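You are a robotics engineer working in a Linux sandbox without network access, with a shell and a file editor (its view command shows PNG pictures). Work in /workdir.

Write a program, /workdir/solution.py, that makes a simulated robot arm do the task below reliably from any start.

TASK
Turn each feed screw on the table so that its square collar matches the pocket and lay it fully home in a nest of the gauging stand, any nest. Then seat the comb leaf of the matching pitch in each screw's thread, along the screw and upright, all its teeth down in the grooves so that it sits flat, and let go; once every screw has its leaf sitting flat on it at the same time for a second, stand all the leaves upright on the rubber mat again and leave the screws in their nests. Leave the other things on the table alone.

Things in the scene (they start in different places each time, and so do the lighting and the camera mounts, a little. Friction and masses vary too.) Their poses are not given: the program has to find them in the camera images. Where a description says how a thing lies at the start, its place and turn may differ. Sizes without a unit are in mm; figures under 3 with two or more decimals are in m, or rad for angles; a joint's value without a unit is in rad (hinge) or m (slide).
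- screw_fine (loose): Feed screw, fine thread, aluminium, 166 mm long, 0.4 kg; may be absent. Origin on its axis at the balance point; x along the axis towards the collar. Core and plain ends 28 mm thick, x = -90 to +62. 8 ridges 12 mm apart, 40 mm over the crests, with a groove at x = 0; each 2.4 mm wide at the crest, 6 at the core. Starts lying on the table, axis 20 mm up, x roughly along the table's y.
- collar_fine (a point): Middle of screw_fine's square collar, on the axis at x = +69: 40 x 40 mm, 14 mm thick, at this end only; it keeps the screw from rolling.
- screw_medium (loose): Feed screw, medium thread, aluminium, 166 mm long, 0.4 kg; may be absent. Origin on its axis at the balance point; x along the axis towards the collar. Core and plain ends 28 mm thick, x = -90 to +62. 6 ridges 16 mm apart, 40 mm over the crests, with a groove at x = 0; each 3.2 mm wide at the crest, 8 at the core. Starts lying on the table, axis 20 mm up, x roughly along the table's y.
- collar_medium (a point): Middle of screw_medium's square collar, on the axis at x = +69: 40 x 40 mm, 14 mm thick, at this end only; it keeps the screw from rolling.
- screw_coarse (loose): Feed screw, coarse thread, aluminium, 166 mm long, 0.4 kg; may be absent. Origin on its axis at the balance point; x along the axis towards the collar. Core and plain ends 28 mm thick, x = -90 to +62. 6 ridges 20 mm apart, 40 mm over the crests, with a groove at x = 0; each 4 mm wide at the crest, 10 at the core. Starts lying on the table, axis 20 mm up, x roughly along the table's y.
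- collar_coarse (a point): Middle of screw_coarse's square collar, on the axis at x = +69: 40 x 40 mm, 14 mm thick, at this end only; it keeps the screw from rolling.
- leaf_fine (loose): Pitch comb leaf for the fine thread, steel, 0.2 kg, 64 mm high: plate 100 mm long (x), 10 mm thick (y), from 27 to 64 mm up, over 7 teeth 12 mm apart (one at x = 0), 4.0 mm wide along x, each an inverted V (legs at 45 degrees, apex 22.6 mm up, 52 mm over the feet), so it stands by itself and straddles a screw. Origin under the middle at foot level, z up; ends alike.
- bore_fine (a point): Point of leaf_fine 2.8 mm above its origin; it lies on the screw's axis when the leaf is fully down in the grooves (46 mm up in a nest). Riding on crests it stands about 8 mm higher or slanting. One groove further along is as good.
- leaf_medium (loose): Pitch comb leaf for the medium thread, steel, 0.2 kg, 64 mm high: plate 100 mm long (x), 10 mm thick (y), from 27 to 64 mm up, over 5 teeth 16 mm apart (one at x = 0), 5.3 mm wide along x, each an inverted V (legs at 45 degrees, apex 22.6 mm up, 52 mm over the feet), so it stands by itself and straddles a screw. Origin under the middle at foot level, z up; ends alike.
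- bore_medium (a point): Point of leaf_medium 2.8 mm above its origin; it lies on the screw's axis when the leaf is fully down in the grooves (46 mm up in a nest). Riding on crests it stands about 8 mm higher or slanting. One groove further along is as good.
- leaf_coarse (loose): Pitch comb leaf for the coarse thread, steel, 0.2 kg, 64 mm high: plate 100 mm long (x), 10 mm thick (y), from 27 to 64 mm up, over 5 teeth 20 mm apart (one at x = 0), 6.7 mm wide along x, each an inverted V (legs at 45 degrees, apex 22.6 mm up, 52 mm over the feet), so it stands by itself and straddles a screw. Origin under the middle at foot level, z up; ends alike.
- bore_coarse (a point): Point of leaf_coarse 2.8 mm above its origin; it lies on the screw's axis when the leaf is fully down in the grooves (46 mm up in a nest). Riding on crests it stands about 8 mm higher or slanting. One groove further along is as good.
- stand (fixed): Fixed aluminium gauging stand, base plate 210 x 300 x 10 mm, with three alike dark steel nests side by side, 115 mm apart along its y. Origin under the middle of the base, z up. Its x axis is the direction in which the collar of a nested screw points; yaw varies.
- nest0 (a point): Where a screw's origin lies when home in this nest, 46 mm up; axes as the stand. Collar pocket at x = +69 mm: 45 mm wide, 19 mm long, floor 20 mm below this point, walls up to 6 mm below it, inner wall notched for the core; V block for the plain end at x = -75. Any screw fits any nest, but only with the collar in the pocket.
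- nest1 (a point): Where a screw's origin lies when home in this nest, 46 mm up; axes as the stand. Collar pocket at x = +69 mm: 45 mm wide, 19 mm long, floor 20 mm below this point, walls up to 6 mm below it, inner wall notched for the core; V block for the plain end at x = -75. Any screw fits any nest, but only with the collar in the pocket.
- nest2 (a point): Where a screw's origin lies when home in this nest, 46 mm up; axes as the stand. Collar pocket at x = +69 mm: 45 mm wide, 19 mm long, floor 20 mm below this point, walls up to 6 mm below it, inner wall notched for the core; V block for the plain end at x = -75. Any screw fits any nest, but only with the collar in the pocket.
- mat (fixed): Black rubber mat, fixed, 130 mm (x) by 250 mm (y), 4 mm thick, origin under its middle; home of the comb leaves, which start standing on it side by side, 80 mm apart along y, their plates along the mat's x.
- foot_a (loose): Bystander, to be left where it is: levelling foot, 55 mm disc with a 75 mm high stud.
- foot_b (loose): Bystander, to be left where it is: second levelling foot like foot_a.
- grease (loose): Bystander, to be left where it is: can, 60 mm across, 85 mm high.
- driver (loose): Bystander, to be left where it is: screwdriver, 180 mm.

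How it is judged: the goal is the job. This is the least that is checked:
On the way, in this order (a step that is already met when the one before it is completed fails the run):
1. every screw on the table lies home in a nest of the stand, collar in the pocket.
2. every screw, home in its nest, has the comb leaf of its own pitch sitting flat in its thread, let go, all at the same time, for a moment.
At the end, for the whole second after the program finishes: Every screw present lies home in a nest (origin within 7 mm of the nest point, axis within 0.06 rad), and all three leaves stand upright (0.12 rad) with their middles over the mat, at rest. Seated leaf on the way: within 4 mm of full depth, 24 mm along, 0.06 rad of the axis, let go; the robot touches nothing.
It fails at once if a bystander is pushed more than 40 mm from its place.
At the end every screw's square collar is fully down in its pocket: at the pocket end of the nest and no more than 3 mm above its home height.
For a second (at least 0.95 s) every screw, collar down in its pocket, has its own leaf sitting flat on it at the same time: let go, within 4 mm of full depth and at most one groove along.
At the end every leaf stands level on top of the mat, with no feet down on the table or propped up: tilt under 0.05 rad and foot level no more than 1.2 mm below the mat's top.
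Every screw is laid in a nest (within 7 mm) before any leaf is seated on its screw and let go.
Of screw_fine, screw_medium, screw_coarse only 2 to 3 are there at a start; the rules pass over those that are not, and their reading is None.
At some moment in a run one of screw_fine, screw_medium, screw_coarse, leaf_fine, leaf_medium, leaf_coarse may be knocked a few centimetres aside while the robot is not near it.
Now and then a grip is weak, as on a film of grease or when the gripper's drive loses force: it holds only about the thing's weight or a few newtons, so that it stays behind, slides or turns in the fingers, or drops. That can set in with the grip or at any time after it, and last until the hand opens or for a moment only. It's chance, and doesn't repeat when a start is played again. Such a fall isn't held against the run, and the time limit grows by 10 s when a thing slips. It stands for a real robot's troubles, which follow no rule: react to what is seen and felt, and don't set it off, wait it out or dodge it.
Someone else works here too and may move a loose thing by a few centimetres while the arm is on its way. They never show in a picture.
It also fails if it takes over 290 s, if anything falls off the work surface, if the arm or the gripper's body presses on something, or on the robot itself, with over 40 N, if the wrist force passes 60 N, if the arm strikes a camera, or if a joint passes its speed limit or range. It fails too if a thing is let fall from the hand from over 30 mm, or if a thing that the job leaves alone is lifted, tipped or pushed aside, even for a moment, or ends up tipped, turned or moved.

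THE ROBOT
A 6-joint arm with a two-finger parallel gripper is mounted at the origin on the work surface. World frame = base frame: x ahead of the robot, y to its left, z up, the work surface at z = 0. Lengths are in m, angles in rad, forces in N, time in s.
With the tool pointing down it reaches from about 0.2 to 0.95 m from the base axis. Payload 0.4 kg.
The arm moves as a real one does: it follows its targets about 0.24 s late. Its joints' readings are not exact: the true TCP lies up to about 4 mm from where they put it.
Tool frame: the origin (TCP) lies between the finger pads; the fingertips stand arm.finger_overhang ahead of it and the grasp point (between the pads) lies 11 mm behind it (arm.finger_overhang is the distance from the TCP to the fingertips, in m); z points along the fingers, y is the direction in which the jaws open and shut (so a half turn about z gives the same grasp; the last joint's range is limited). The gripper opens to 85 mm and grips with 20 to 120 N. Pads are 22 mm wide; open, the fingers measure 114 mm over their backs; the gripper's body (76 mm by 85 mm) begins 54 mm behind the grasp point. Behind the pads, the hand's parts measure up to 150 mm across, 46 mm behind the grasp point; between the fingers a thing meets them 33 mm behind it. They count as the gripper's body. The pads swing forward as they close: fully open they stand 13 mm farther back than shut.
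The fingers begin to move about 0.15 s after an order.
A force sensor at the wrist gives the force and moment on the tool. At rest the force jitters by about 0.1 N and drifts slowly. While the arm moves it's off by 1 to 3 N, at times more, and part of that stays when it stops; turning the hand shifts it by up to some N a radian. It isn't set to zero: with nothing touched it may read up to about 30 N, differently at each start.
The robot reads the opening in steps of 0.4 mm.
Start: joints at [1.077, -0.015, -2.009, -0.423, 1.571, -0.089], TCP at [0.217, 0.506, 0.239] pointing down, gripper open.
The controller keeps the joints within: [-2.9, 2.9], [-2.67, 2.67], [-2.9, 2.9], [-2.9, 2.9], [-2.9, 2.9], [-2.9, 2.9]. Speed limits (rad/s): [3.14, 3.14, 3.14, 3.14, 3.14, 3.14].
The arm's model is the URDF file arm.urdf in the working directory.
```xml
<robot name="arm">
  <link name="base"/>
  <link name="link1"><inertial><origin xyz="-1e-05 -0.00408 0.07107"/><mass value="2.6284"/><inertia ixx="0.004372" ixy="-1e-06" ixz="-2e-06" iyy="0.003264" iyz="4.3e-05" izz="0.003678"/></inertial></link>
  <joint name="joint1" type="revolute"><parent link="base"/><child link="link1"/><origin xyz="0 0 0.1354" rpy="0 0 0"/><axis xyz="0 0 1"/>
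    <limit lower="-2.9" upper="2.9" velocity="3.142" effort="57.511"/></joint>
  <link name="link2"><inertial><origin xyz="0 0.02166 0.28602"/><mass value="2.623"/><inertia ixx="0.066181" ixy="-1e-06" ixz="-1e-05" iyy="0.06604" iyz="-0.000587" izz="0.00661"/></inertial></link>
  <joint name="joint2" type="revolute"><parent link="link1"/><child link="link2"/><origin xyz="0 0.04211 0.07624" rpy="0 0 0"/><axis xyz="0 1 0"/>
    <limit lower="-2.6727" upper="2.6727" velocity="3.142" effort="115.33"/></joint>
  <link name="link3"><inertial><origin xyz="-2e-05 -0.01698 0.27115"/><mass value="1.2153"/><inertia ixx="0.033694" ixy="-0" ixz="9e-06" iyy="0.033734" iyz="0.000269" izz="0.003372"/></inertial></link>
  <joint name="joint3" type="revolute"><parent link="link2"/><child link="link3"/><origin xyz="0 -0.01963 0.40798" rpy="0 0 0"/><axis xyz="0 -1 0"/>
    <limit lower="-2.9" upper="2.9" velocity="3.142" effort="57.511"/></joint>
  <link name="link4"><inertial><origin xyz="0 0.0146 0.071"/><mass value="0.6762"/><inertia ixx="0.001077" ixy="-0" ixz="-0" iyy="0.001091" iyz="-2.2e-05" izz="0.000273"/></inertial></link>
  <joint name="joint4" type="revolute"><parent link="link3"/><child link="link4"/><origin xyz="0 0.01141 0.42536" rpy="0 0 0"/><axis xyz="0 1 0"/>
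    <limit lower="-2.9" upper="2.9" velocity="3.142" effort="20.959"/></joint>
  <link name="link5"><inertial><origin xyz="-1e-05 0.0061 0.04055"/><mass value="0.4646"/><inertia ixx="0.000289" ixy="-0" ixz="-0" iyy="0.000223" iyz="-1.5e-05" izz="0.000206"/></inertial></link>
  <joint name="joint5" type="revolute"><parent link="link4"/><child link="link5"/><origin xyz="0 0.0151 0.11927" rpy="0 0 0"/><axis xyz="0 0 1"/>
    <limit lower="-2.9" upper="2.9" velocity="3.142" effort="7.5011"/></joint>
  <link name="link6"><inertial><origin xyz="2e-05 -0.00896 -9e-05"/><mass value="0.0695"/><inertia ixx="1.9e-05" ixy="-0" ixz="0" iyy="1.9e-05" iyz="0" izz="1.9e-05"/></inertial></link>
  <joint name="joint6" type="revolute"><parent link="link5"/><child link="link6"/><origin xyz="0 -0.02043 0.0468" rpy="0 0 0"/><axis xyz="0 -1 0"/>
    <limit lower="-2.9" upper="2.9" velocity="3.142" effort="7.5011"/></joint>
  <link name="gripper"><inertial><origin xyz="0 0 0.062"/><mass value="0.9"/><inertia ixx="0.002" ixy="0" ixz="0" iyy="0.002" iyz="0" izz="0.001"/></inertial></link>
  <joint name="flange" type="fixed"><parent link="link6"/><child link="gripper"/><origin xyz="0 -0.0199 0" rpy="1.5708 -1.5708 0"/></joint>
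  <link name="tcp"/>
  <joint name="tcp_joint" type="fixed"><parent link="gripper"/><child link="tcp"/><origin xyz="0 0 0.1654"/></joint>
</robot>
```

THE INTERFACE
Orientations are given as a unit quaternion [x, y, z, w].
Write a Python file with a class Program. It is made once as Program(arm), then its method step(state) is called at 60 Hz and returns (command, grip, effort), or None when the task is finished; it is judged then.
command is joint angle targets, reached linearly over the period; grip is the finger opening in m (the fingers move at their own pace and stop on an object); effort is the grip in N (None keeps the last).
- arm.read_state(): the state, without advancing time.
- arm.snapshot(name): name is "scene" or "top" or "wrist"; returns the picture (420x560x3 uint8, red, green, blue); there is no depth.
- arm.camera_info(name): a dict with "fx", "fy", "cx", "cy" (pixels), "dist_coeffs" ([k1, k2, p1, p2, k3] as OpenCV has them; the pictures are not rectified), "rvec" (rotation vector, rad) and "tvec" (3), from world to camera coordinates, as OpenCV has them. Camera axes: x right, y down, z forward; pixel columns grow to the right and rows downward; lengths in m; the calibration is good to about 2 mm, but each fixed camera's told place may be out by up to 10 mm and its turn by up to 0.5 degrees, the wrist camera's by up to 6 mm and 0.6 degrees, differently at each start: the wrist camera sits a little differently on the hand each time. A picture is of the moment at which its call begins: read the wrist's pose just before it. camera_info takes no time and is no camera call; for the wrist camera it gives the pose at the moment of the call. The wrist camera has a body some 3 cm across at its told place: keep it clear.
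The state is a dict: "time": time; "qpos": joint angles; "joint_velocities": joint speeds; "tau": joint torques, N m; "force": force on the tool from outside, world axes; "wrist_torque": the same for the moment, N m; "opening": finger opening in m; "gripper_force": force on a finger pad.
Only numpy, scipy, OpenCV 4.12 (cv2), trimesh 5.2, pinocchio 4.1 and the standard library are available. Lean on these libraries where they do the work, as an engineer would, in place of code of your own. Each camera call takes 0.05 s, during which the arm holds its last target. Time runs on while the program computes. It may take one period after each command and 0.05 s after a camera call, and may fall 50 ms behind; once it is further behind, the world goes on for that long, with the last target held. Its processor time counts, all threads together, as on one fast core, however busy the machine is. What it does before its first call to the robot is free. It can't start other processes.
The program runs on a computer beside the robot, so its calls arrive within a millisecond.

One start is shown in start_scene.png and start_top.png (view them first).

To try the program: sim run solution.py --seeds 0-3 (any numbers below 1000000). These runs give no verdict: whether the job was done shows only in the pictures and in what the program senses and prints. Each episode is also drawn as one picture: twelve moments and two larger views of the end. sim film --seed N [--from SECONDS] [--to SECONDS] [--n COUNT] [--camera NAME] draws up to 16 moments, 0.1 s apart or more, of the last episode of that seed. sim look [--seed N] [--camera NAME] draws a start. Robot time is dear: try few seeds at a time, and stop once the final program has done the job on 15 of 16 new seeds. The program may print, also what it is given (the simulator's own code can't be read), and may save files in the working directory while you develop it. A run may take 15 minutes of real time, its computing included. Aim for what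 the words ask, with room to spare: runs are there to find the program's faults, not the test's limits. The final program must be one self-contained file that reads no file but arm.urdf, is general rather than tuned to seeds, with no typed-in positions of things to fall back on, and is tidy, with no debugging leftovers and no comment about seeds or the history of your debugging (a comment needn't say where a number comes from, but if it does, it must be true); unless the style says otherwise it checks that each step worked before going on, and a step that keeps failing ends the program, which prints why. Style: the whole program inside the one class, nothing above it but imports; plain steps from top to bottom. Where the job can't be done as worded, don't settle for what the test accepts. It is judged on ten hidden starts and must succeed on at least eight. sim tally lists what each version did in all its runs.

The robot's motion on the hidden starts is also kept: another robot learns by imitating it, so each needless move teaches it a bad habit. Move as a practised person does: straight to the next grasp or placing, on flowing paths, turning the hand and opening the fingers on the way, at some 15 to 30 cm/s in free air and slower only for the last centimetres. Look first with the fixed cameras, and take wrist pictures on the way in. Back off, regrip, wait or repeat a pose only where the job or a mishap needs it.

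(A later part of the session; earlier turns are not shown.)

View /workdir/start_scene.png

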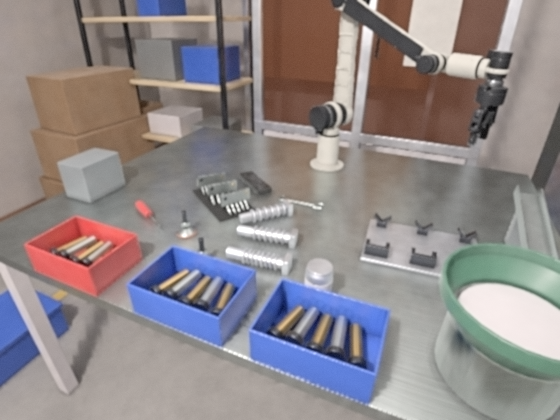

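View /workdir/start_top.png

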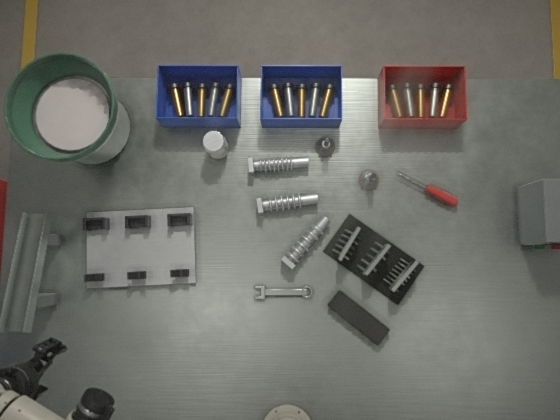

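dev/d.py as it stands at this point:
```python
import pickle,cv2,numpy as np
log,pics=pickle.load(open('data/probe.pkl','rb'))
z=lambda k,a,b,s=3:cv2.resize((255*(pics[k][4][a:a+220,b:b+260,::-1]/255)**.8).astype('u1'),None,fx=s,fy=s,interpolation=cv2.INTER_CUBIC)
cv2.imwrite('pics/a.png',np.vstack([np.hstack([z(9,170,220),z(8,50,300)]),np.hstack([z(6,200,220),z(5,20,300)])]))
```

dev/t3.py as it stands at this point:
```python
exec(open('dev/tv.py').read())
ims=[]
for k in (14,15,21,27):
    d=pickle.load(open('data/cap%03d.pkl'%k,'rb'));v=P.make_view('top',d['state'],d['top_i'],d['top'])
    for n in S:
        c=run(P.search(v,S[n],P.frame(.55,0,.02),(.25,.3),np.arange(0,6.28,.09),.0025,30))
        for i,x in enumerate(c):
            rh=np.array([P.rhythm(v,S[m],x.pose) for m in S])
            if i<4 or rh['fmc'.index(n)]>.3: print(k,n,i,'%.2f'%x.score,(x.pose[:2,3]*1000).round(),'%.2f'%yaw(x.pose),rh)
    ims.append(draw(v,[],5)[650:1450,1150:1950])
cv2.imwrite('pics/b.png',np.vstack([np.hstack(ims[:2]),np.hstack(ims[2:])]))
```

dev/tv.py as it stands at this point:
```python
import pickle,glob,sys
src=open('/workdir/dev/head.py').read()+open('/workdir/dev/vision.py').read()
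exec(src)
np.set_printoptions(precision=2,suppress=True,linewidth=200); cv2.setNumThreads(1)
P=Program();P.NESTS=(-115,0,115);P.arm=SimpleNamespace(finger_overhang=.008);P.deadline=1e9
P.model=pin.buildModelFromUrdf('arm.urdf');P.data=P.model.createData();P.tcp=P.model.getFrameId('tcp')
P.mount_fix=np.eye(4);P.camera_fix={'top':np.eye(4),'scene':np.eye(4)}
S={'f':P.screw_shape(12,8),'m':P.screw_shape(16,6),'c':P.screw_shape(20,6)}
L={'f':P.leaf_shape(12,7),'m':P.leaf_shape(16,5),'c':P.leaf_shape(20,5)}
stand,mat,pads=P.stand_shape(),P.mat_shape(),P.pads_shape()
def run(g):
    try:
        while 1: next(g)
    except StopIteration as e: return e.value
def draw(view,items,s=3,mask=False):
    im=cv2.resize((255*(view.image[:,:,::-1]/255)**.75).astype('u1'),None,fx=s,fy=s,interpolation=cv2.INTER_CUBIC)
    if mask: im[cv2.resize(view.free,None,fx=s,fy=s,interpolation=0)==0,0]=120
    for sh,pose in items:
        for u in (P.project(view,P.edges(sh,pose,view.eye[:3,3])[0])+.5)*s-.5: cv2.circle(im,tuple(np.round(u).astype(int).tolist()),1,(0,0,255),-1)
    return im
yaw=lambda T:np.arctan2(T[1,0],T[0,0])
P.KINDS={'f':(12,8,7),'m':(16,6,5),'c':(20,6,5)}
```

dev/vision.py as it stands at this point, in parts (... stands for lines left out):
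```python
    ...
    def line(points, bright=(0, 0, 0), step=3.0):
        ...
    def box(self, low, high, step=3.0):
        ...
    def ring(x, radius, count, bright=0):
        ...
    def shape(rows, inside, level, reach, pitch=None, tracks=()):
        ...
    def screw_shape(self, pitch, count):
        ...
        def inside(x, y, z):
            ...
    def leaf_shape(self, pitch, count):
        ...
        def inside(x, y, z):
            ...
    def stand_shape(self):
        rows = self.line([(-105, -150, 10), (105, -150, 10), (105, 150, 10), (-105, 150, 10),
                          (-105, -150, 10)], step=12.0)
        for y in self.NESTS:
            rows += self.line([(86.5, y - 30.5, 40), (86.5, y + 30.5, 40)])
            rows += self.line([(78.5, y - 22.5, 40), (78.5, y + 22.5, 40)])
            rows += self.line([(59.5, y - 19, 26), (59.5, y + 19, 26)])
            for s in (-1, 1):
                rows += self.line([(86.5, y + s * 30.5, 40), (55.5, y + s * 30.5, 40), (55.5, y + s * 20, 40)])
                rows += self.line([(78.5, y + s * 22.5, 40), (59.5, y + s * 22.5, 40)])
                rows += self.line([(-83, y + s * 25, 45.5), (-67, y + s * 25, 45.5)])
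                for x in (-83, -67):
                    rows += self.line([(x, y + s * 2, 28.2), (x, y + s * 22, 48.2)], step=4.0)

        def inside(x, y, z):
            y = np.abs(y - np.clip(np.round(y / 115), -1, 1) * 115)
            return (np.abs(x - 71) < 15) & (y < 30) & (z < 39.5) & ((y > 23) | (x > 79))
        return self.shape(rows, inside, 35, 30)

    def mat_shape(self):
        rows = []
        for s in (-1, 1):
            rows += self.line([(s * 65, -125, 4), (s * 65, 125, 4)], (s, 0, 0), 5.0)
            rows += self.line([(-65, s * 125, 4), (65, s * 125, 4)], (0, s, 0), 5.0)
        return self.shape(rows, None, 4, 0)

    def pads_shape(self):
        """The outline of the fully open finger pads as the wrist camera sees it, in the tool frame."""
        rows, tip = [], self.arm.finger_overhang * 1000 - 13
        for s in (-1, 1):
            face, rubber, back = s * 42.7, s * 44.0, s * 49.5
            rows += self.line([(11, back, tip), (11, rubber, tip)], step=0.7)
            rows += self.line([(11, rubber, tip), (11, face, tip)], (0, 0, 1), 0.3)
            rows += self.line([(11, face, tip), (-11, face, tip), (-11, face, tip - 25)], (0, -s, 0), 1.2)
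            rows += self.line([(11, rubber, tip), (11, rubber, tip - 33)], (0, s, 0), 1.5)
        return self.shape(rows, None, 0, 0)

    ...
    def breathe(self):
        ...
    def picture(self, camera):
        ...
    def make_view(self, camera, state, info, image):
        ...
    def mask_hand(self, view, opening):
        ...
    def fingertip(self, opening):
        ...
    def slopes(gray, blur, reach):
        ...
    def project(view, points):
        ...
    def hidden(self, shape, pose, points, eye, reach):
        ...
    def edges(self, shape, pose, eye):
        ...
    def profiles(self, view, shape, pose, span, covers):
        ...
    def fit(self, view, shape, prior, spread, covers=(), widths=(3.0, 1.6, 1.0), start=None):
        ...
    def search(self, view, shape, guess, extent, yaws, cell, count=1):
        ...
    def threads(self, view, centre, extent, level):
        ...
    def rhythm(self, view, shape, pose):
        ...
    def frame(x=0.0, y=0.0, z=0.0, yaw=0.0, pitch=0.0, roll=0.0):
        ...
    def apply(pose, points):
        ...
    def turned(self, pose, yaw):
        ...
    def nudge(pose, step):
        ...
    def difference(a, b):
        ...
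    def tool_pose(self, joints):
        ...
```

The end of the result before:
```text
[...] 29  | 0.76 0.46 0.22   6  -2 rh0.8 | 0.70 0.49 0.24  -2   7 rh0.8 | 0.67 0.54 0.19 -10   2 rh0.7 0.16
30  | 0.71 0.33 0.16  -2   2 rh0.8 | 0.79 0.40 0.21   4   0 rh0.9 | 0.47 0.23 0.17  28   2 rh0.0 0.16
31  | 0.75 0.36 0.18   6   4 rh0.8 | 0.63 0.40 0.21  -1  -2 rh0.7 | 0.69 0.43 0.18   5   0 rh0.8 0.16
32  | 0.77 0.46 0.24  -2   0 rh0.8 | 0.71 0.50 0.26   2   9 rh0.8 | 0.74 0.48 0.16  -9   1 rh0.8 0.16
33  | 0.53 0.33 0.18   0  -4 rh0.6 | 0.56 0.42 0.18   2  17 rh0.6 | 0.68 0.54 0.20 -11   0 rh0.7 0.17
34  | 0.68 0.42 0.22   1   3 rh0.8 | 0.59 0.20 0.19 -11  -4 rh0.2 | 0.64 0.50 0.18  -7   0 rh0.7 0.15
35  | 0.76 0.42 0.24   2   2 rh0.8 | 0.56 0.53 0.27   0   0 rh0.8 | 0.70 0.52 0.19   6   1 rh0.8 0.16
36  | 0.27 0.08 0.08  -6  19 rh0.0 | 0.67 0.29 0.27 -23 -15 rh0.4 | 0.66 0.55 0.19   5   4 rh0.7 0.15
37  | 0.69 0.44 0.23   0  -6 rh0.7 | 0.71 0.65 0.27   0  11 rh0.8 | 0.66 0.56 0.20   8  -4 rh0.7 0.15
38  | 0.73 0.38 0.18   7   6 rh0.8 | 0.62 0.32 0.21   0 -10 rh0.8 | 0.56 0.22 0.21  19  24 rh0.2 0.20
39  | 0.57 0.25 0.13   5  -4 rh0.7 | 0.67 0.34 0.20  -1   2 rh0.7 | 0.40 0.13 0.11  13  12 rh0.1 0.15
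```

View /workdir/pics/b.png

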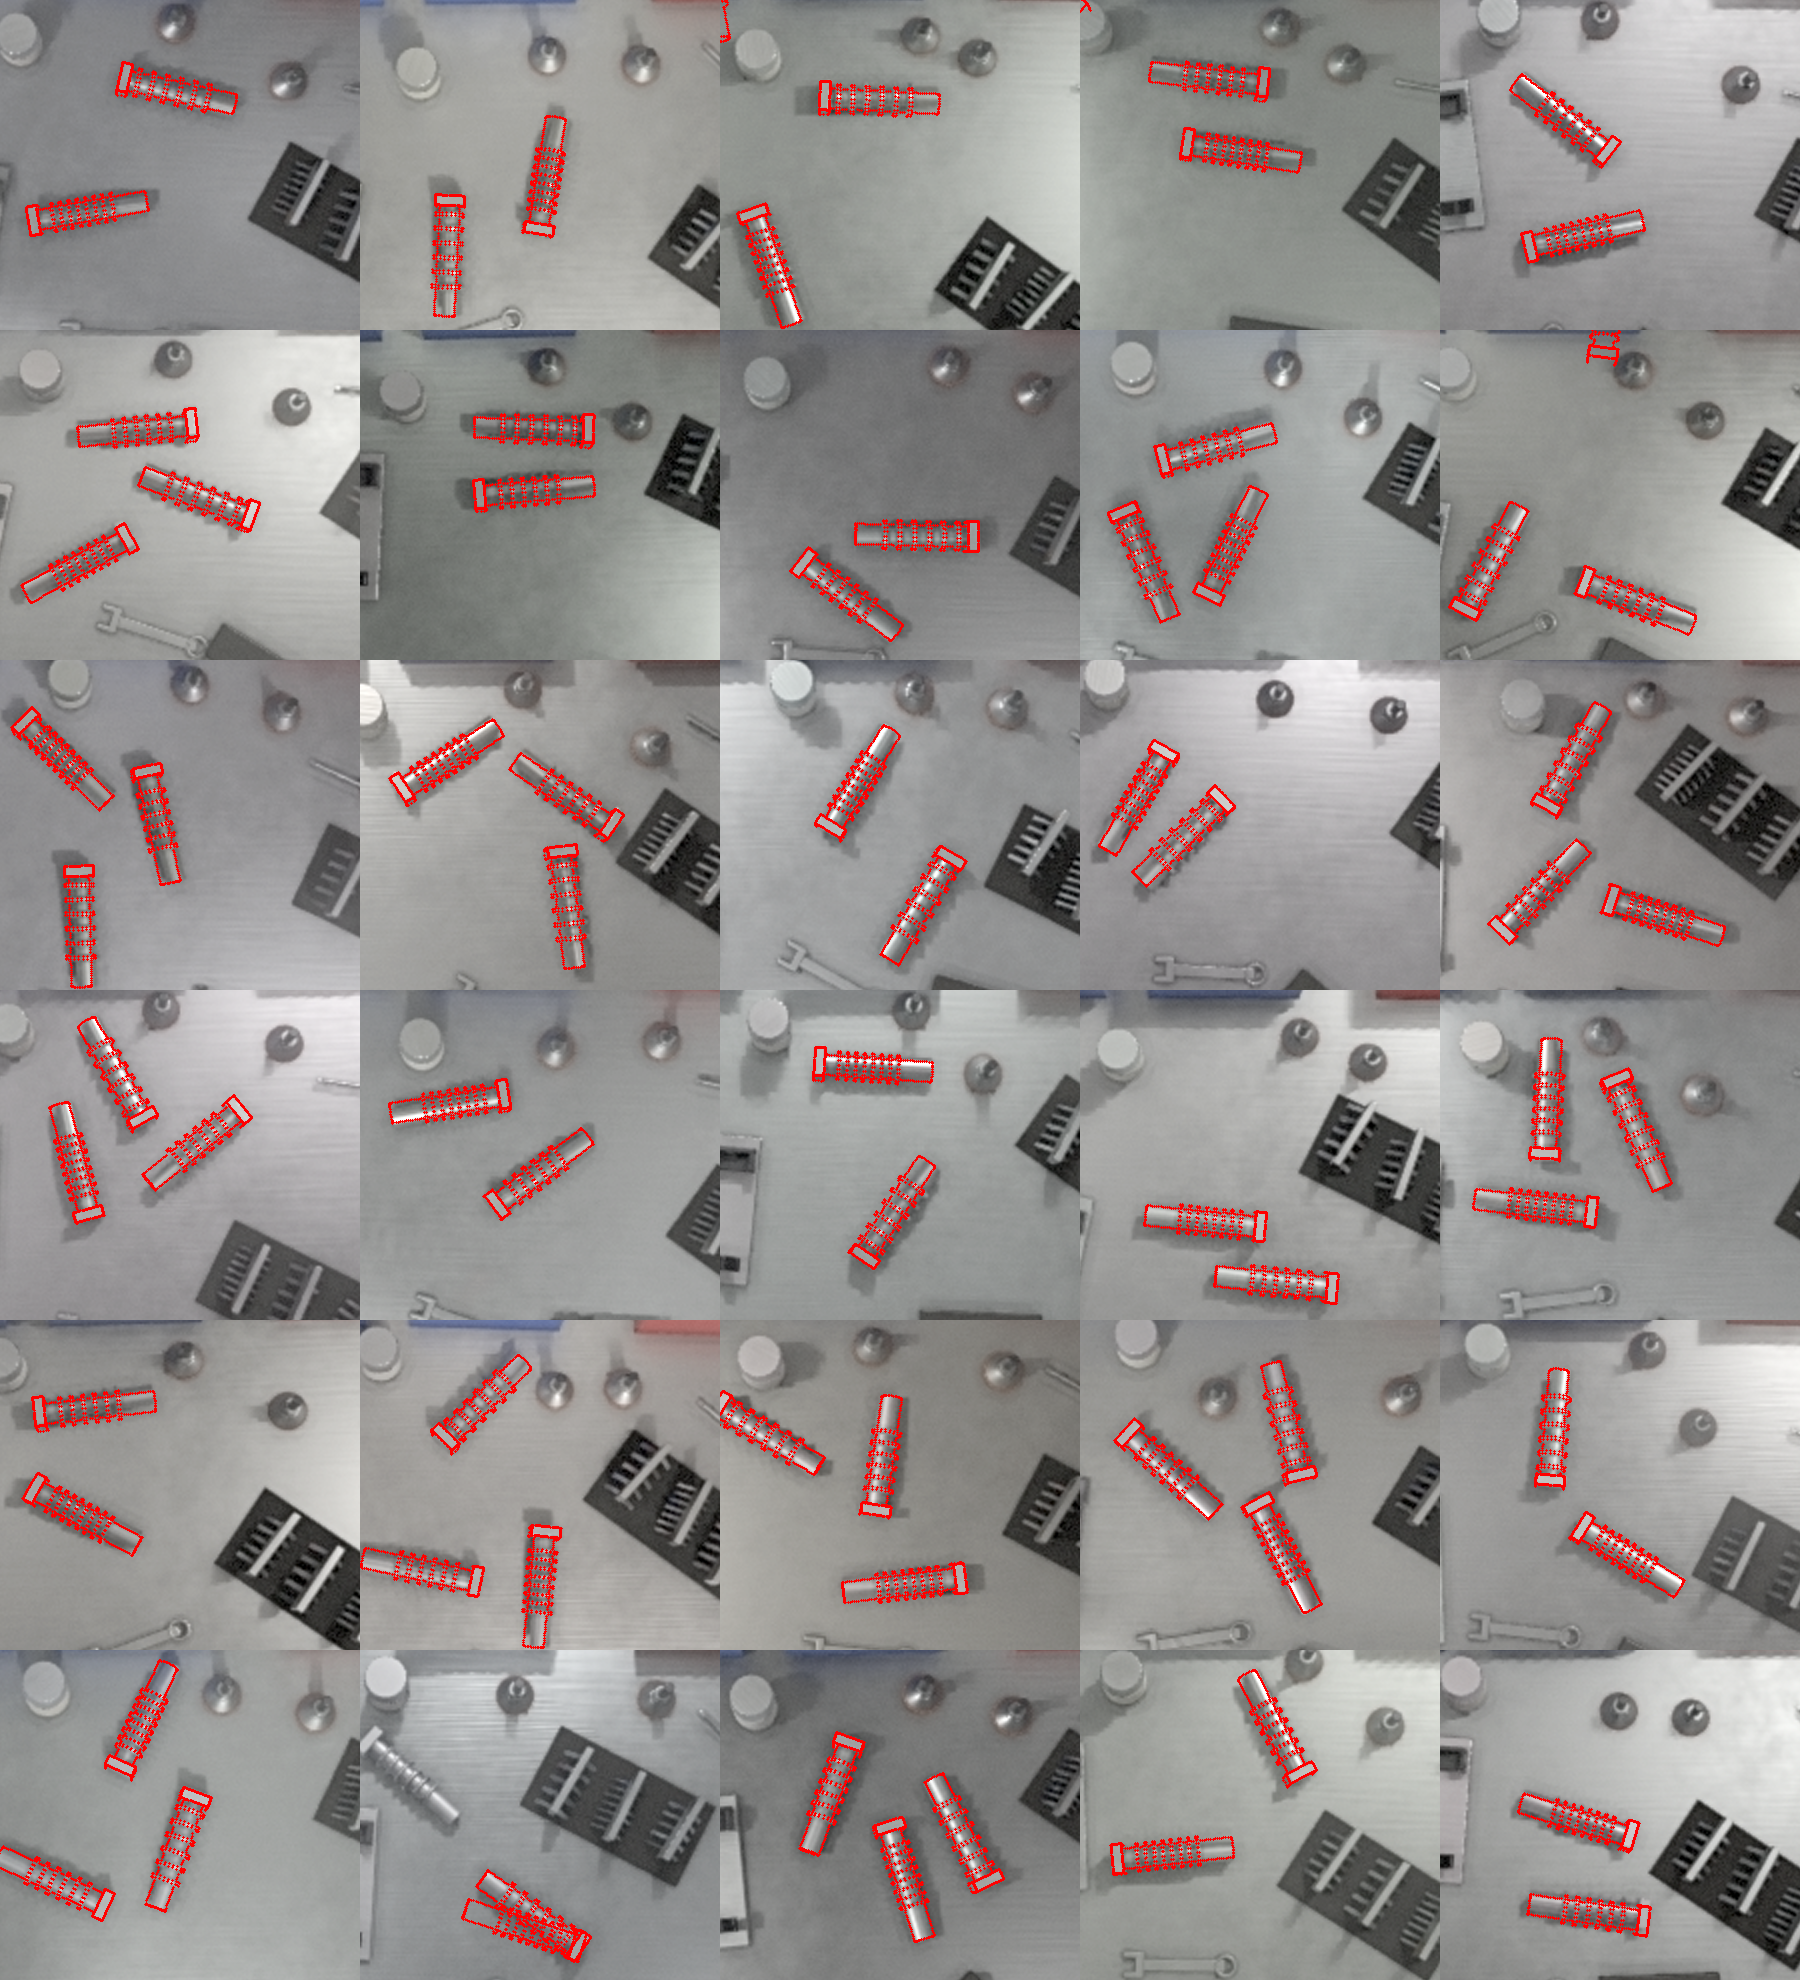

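```bash
cd /workdir; cat > dev/t4.py <<'E'
exec(open('dev/tv.py').read())
log,pics=pickle.load(open('data/probe.pkl','rb'))
V=lambda k:P.make_view(pics[k][1],*pics[k][2:])
v=V(0);v.free[:]=1
r=max((run(P.fit(v,pads,v.hand,[.004]*3+[.004]*3,widths=(4,2,1,1),start=P.nudge(v.hand,np.array([a,b,0,0,0,0])))) for a in(-.004,0,.004) for b in (-.004,0,.004)),key=lambda r:r.score)
P.mount_fix=np.linalg.inv(r.pose)@v.hand;print(P.difference(v.hand,r.pose)*1000)
v=V(1);sp=[.01,.01,.003,.003,.003,.1]
St=run(P.search(v,stand,P.frame(.55,0,0),(.3,.55),np.arange(0,6.28,.07),.006))[0].pose;St=run(P.fit(v,stand,St,sp)).pose
Sc=run(P.search(v,S['f'],P.frame(.54,-.06,.02),(.03,.03),np.arange(0,6.28,.07),.002))[0].pose
Lf=run(P.search(v,L['f'],P.frame(.5,-.2,.004,-.5),(.02,.03),np.arange(-.2,.2,.07),.002))[0].pose
pr=lambda T:np.r_[T[:3,3],pin.rpy.matrixToRpy(T[:3,:3])]*1000
ims=[]
for nm,sh,T,ks in (('stand',stand,St,(0,2,3,4,12)),('screw',S['f'],Sc,(5,8,9,15,16)),('leaf',L['f'],Lf,(6,7))):
    print(nm,pr(T))
    for k in ks:
        t=time.process_time();v=V(k);t1=time.process_time()
        c=run(P.search(v,sh,T,(.03,.03),np.arange(-.12,.13,.06) if nm!='stand' else [0],.0015 if nm!='stand' else .003,2));t2=time.process_time()
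        r=run(P.fit(v,sh,c[0].pose,[.004,.004,.004,.015,.015,.05],widths=(4,2,1.2,1)));t3=time.process_time()
        print(k,pr(r.pose),'%.2f %.2f | %.2f %.2f'%(c[0].score,c[1].score,r.score,r.share),P.rhythm(v,sh,r.pose) if sh.pitch else '',np.diff([t,t1,t2,t3])*1000)
        if k in(4,9,6,16):ims.append(draw(v,[(sh,r.pose)],2,True)[:,200:1100])
cv2.imwrite('pics/b.png',np.vstack([np.hstack(ims[:2]),np.hstack(ims[2:])]))
E
python3 dev/t4.py
```

View /workdir/pics/b.png

```text
[-0.78 -2.47 -3.39  2.52 -1.73 -2.25]
stand [429.   352.34  -2.     0.16  -0.03 181.13]
0 [436.24 340.87  -3.54  -4.87 -11.31 179.38] 0.25 0.13 | 0.71 0.36  [8.44 9.48 5.2 ]
2 [435.38 341.46  -3.07   1.16 -11.2  181.27] 0.67 0.20 | 0.71 1.00  [ 4.48  8.23 15.73]
3 [435.41 341.69  -2.28  -0.06  -8.88 182.06] 0.58 0.18 | 0.74 0.94  [ 5.98  8.85 16.14]
4 [435.99 341.62  -1.66   5.69  -3.64 180.49] 0.33 0.13 | 0.79 0.54  [ 5.9   8.22 11.28]
12 [436.22 341.64  -2.19   5.57 -10.23 179.94] 0.32 0.10 | 0.87 0.47  [ 7.86  9.08 11.09]
screw [ 532.  -70.   20.    0.   -0. 2100.]
5 [ 543.05  -81.32   17.14  -10.96    8.9  2145.07] 0.38 0.13 | 0.57 1.00 0.7651182938299005 [ 5.78 22.84  9.54]
8 [ 545.98  -80.2    16.22    2.06    9.85 2195.21] 0.46 0.13 | 0.54 0.90 0.7608863618133455 [ 3.52 12.5   8.49]
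9 [ 543.57  -82.47   16.26   -9.11   19.85 2145.57] 0.43 0.12 | 0.73 0.77 0.7258794289739076 [ 3.76 12.45  7.36]
15 [ 539.03  -85.02   16.61   -9.19   17.93 2225.94] 0.38 0.10 | 0.74 0.59 0.44150787580068923 [ 3.75 12.3   6.52]
16 [ 538.87  -85.23   16.45   -8.77   17.11 2223.23] 0.35 0.10 | 0.81 0.49 0.30707961213459406 [ 3.97 12.77  5.98]
leaf [ 480. -204.    4.    0.    0. -490.]
6 [ 468.94 -205.5     4.16    1.73   -3.07 -524.38] 0.66 0.46 | 0.85 0.97 0.9160571888711764 [3.52 6.89 6.94]
7 [ 468.92 -205.65    3.97    1.06   -2.47 -521.47] 0.50 0.33 | 0.94 0.73 0.760044395159928 [3.67 7.26 6.04]
```

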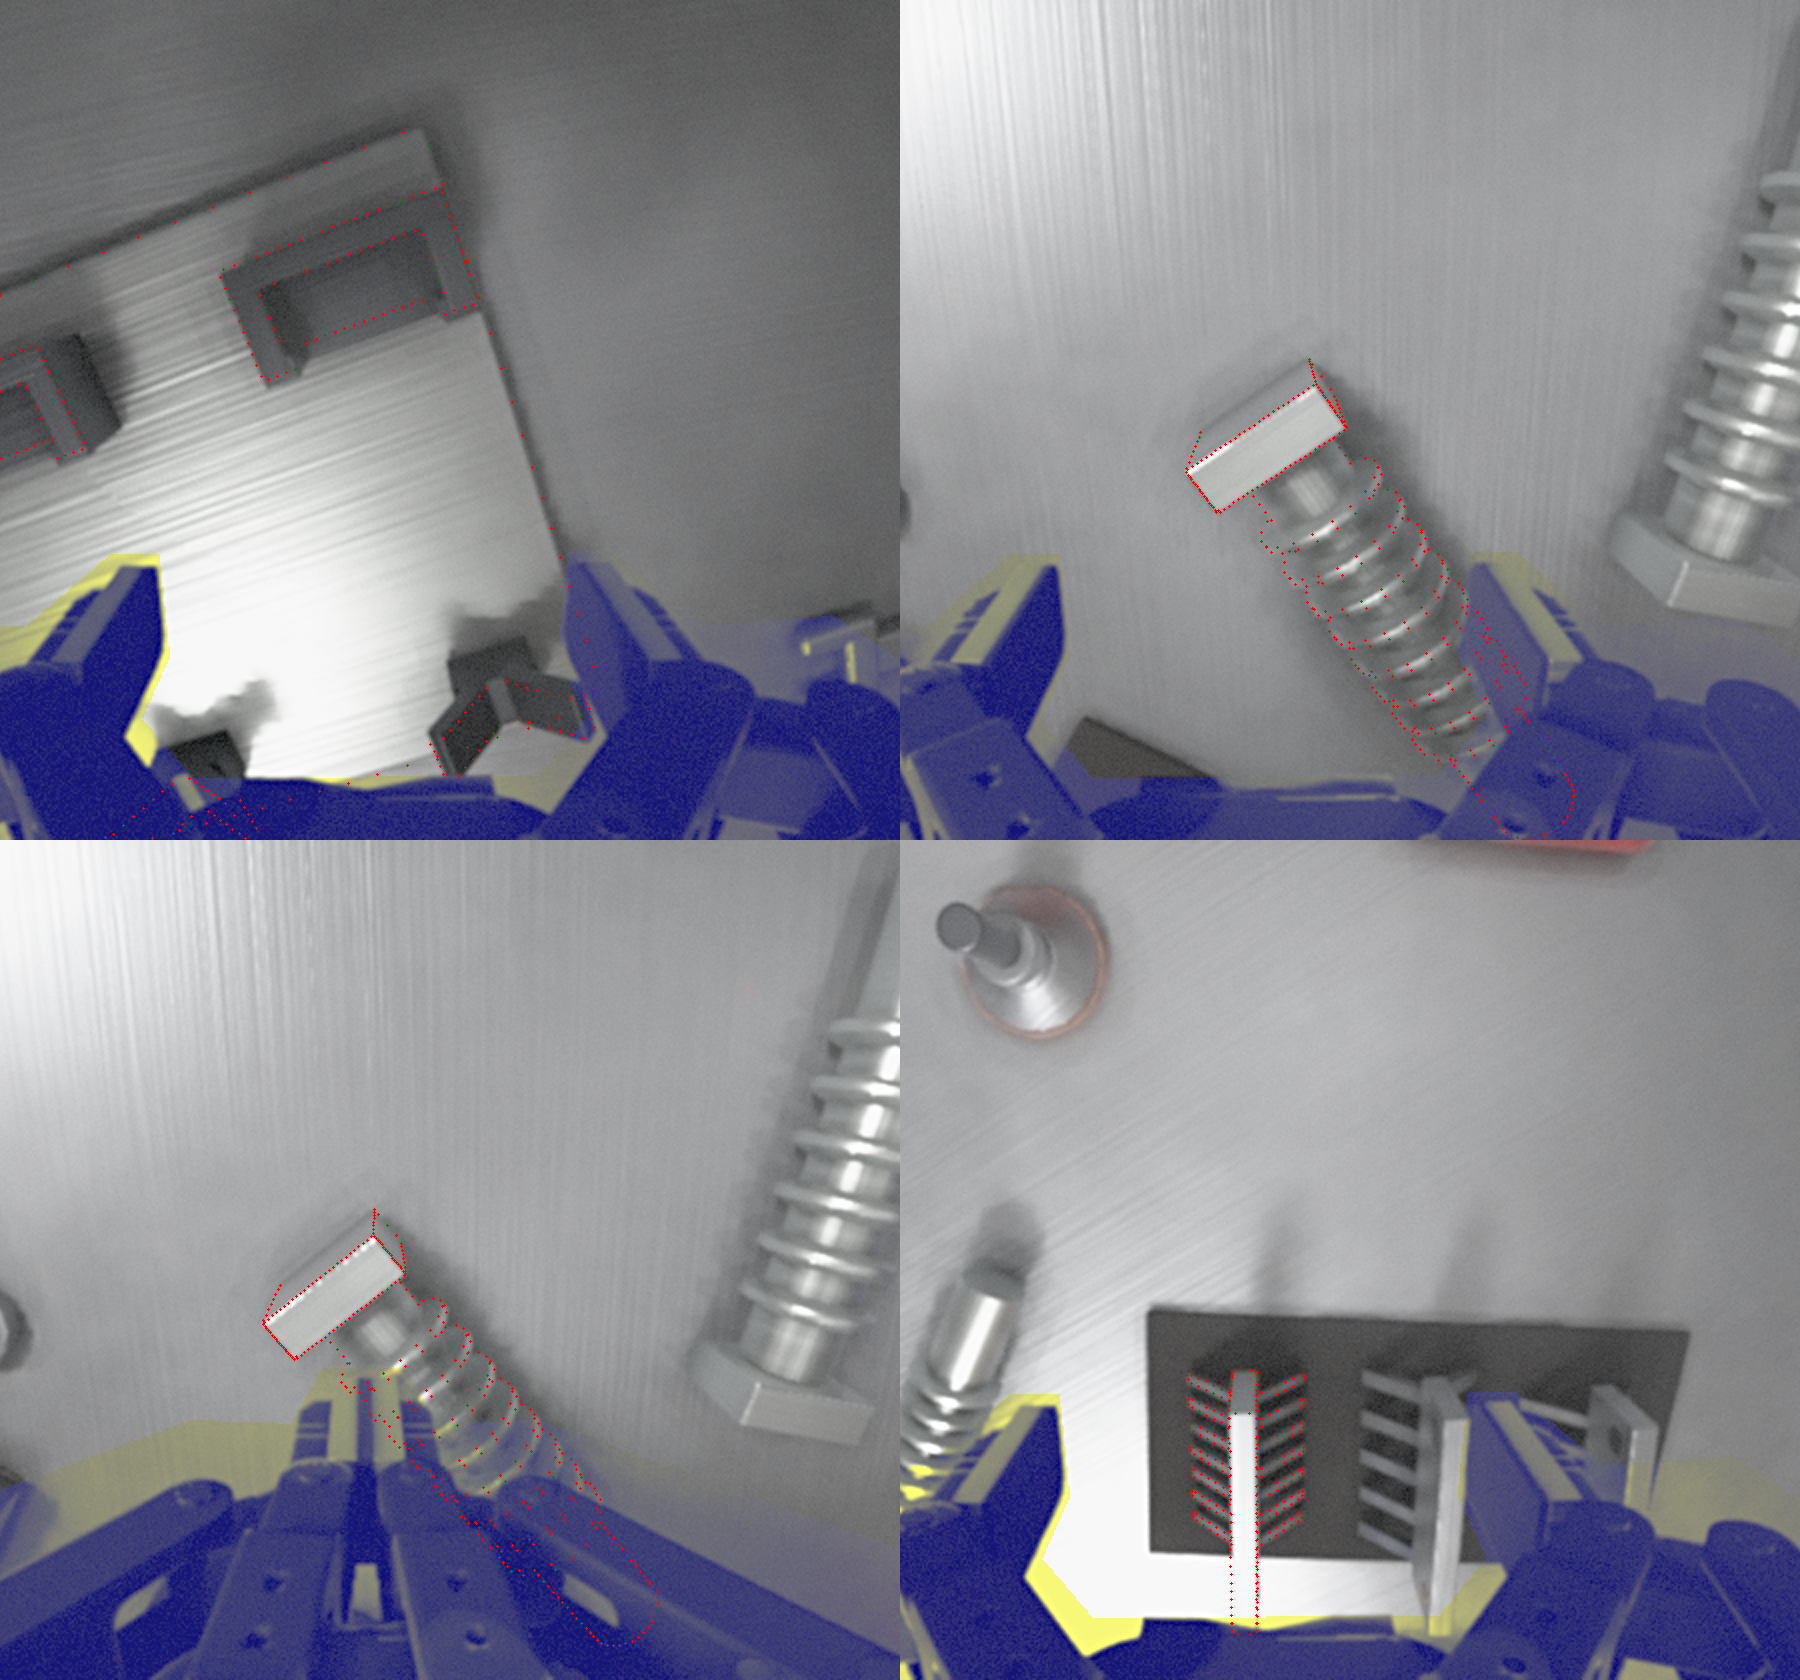

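```bash
cd /workdir; python3 - <<'E'
s=open('dev/vision.py').read()
s=s.replace("[(59.5, y - 19, 26), (59.5, y + 19, 26)]","[(55.5, y - 17, 26), (55.5, y + 17, 26)]")
s=s.replace('''    def pads_shape(self)''','''    def post_shape(self, radius, top_radius, height):
        """A round thing that stands on the table: a levelling foot or the can."""
        turns = np.linspace(0, 2 * np.pi, 61)
        rows = [row for r, z in ((radius, 2), (top_radius, height))
                for row in self.line([(r * np.cos(a), r * np.sin(a), z) for a in turns[::round(radius / r)]])]
        return self.shape(rows, lambda x, y, z: (np.hypot(x, y) < top_radius - 0.5) & (z < height - 0.5),
                          height * (top_radius == radius), 20)

    def pads_shape(self)''')
open('dev/vision.py','w').write(s)
E
cat >> dev/t4.py <<'E'
print('residuals by stand line (mm, world xy shift equivalent)')
for k in (3,4,12,2):
    v=V(k);T=run(P.fit(v,stand,run(P.search(v,stand,St,(.03,.03),[0],.003))[0].pose,[.004,.004,.004,.015,.015,.05],widths=(4,2,1.2,1))).pose
    p=stand.place*1000;yy=np.abs(p[:,1]-np.round(p[:,1]/115).clip(-1,1)*115);o=''
    for nm,m,ax in (('x86',np.isclose(p[:,0],86.5),0),('x78',np.isclose(p[:,0],78.5),0),('x55',np.isclose(p[:,0],55.5),0),('x-67',np.isclose(p[:,0],-67),0),('x-83',np.isclose(p[:,0],-83),0),('x105',np.isclose(p[:,0],105),0),('y30',np.isclose(yy,30.5),1),('y22',np.isclose(yy,22.5),1),('y25',np.isclose(yy,25),1)):
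        sc=[]
        ds=np.arange(-3,3.1,.25)
        for dlt in ds:
            sh=SimpleNamespace(**vars(stand))
            for a in('place','along','bright','radius'):setattr(sh,a,getattr(stand,a)[m].copy().repeat(3,0))
            sh.place[:,ax]+=dlt/1000*(1 if ax==0 else np.sign(p[m,1]-np.round(p[m,1]/115).clip(-1,1)*115).repeat(3))
            e=P.profiles(v,sh,T,0,());sc.append(e.strength.mean() if e else 0)
        o+=' %s %.2f(%.1f)'%(nm,ds[np.argmax(sc)],max(sc))
    print(k,o)
E
python3 dev/t4.py | tail -5
cat > dev/t5.py <<'E'
exec(open('dev/tv.py').read())
ims=[];can=P.post_shape(30,30,85);foot=P.post_shape(27.5,7,75)
for k,f in enumerate(sorted(glob.glob('data/cap*'))):
    d=pickle.load(open(f,'rb'));v=P.make_view('top',d['state'],d['top_i'],d['top'])
    a=run(P.search(v,can,P.frame(.7,0,0),(.15,.4),[0],.003,3));b=run(P.search(v,foot,P.frame(.7,0,0),(.15,.4),[0],.003,4))
    print(k,' '.join('%.2f@%d,%d'%(x.score,*(x.pose[:2,3]*1000)) for x in a[:2]),'|',' '.join('%.2f@%d,%d'%(x.score,*(x.pose[:2,3]*1000)) for x in b))
    ims.append(draw(v,[(can,a[0].pose)]+[(foot,x.pose) for x in b[:2]],2)[230:430,360:860])
cv2.imwrite('pics/b.png',np.vstack([np.hstack(ims[i:i+3]) for i in range(0,18,3)]))
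E
python3 dev/t5.py
```

```text
residuals by stand line (mm, world xy shift equivalent)
3  x86 -0.50(0.7) x78 1.00(1.1) x55 -1.25(1.1) x-67 3.00(0.3) x-83 -0.50(1.5) x105 0.25(1.3) y30 0.00(1.0) y22 0.25(1.2) y25 -0.25(1.5)
4  x86 0.00(0.7) x78 0.25(1.2) x55 -2.00(0.8) x-67 1.75(0.5) x-83 -1.00(1.6) x105 0.00(1.2) y30 0.00(0.9) y22 0.25(1.2) y25 -1.75(0.6)
12  x86 -0.25(0.9) x78 0.25(1.3) x55 -2.25(0.7) x-67 0.00(0.3) x-83 -3.00(0.0) x105 0.00(1.3) y30 0.00(1.1) y22 0.25(1.2) y25 -3.00(0.0)
2  x86 0.25(0.8) x78 0.50(0.9) x55 -1.75(0.8) x-67 2.75(0.4) x-83 -1.25(1.3) x105 -0.25(1.2) y30 0.25(0.9) y22 0.25(1.0) y25 -0.25(1.3)
0 0.77@669,234 0.52@712,-222 | 0.87@684,252 0.80@733,-243 0.74@783,-105 0.58@721,-24
1 0.82@733,93 0.56@663,-207 | 0.96@760,99 0.80@681,-228 0.76@733,-102 0.47@798,57
2 0.69@762,108 0.56@718,-192 | 0.79@789,117 0.59@762,-78 0.56@739,-210 0.53@586,-279
3 0.63@745,78 0.59@558,-324 | 0.97@768,81 0.65@724,-225 0.60@577,-351 0.54@583,264
4 0.97@736,96 0.48@694,-216 | 1.01@760,105 0.84@715,-234 0.68@766,-135 0.52@565,165
5 0.85@754,129 0.52@745,-114 | 0.97@780,138 0.78@772,-126 0.68@675,-267 0.47@675,21
6 0.88@727,114 0.55@583,-306 | 0.91@748,129 0.77@772,-81 0.65@595,-330 0.55@757,-372
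7 0.78@748,129 0.69@694,114 | 1.04@772,144 0.75@768,-63 0.54@706,-216 0.50@718,126
8 0.84@760,105 0.57@607,213 | 1.09@783,114 0.75@783,-102 0.63@555,-327 0.62@754,-282
9 0.86@766,99 0.59@681,-231 | 0.79@700,-255 0.71@795,108 0.70@792,-108 0.57@555,-201
10 0.87@724,120 0.60@555,-261 | 0.92@748,132 0.78@688,-261 0.74@768,-99 0.58@565,-276
11 0.82@703,81 0.61@700,-216 | 0.98@721,93 0.84@739,-96 0.81@724,-231 0.45@772,120
12 0.91@727,99 0.62@718,-195 | 0.98@739,-210 0.88@751,108 0.74@768,-129 0.51@675,24
13 0.64@709,-198 0.58@760,-114 | 0.78@798,159 0.74@727,-219 0.70@783,-126 0.57@589,-288
14 0.68@754,72 0.61@562,-336 | 1.32@681,-267 1.14@777,81 1.00@766,-63 0.61@574,-360
15 0.66@751,-57 0.64@730,114 | 1.35@703,-237 1.22@768,-66 1.10@754,126 0.62@622,-354
16 0.67@727,96 0.60@616,-345 | 1.00@691,-225 0.88@774,-105 0.81@745,108 0.61@663,-309
17 0.91@709,114 0.62@549,-273 | 0.90@730,123 0.63@751,-138 0.57@715,-261 0.51@562,-294
18 0.86@730,99 0.53@592,-261 | 1.01@754,108 0.92@678,-222 0.90@748,-108 0.61@639,-297
19 0.69@757,132 0.65@754,-111 | 1.21@706,-222 0.96@780,147 0.88@774,-120 0.63@660,-318
20 0.87@762,36 0.60@715,-252 | 0.96@786,39 0.75@774,-138 0.70@736,-270 0.46@697,78
21 0.73@757,132 0.63@691,-249 | 0.93@774,141 0.74@795,-90 0.57@613,-294 0.56@706,-273
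22 0.78@762,63 0.63@718,-222 | 0.94@783,63 0.74@757,-111 0.50@742,-243 0.50@715,21
23 0.76@760,117 0.63@730,-270 | 1.35@751,-123 1.35@730,-291 1.07@783,123 0.52@595,-348
24 0.68@733,75 0.50@721,-225 | 0.76@760,78 0.70@762,-102 0.66@742,-246 0.60@694,-165
25 0.57@730,129 0.55@694,-234 | 1.36@712,-255 1.01@751,141 0.87@760,-78 0.54@586,318
26 0.92@712,78 0.58@568,243 | 0.87@733,87 0.75@733,-261 0.71@721,-111 0.42@558,384
27 0.65@675,-192 0.64@777,-96 | 0.85@766,105 0.80@694,-204 0.76@780,-102 0.57@558,261
28 0.66@727,120 0.64@745,-117 | 1.31@730,-228 1.18@766,-129 1.02@745,135 0.54@654,-189
29 0.62@724,111 0.58@844,327 | 1.09@745,114 0.64@745,-60 0.54@552,-363 0.51@657,-195
30 0.75@745,132 0.60@736,-105 | 1.27@684,-258 0.94@772,150 0.84@760,-114 0.43@568,87
31 0.77@780,117 0.67@558,-345 | 0.82@748,-132 0.80@807,129 0.70@757,-231 0.55@657,-255
32 0.79@730,102 0.60@736,-48 | 1.03@748,111 0.70@718,-240 0.70@760,-57 0.58@562,-300
33 1.03@751,87 0.60@666,-18 | 0.96@774,96 0.79@688,-21 0.75@694,-282 0.62@589,-315
34 0.85@760,87 0.61@654,-195 | 1.25@669,-216 1.09@780,-141 1.08@786,93 0.44@847,-129
35 1.02@754,90 0.64@595,-300 | 0.88@780,99 0.78@730,-288 0.73@757,-153 0.63@660,-345
36 0.63@751,99 0.59@730,-264 | 1.19@745,-84 1.06@768,99 0.94@745,-288 0.53@669,-159
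37 1.00@748,123 0.52@610,-267 | 0.91@772,132 0.71@739,-243 0.66@772,-117 0.57@565,-360
38 0.69@751,114 0.63@678,-234 | 1.22@700,-252 1.08@789,-135 0.89@774,126 0.67@622,321
39 0.61@709,-198 0.60@718,-99 | 1.34@733,-111 1.34@724,-216 1.07@786,120 0.57@571,-231
```

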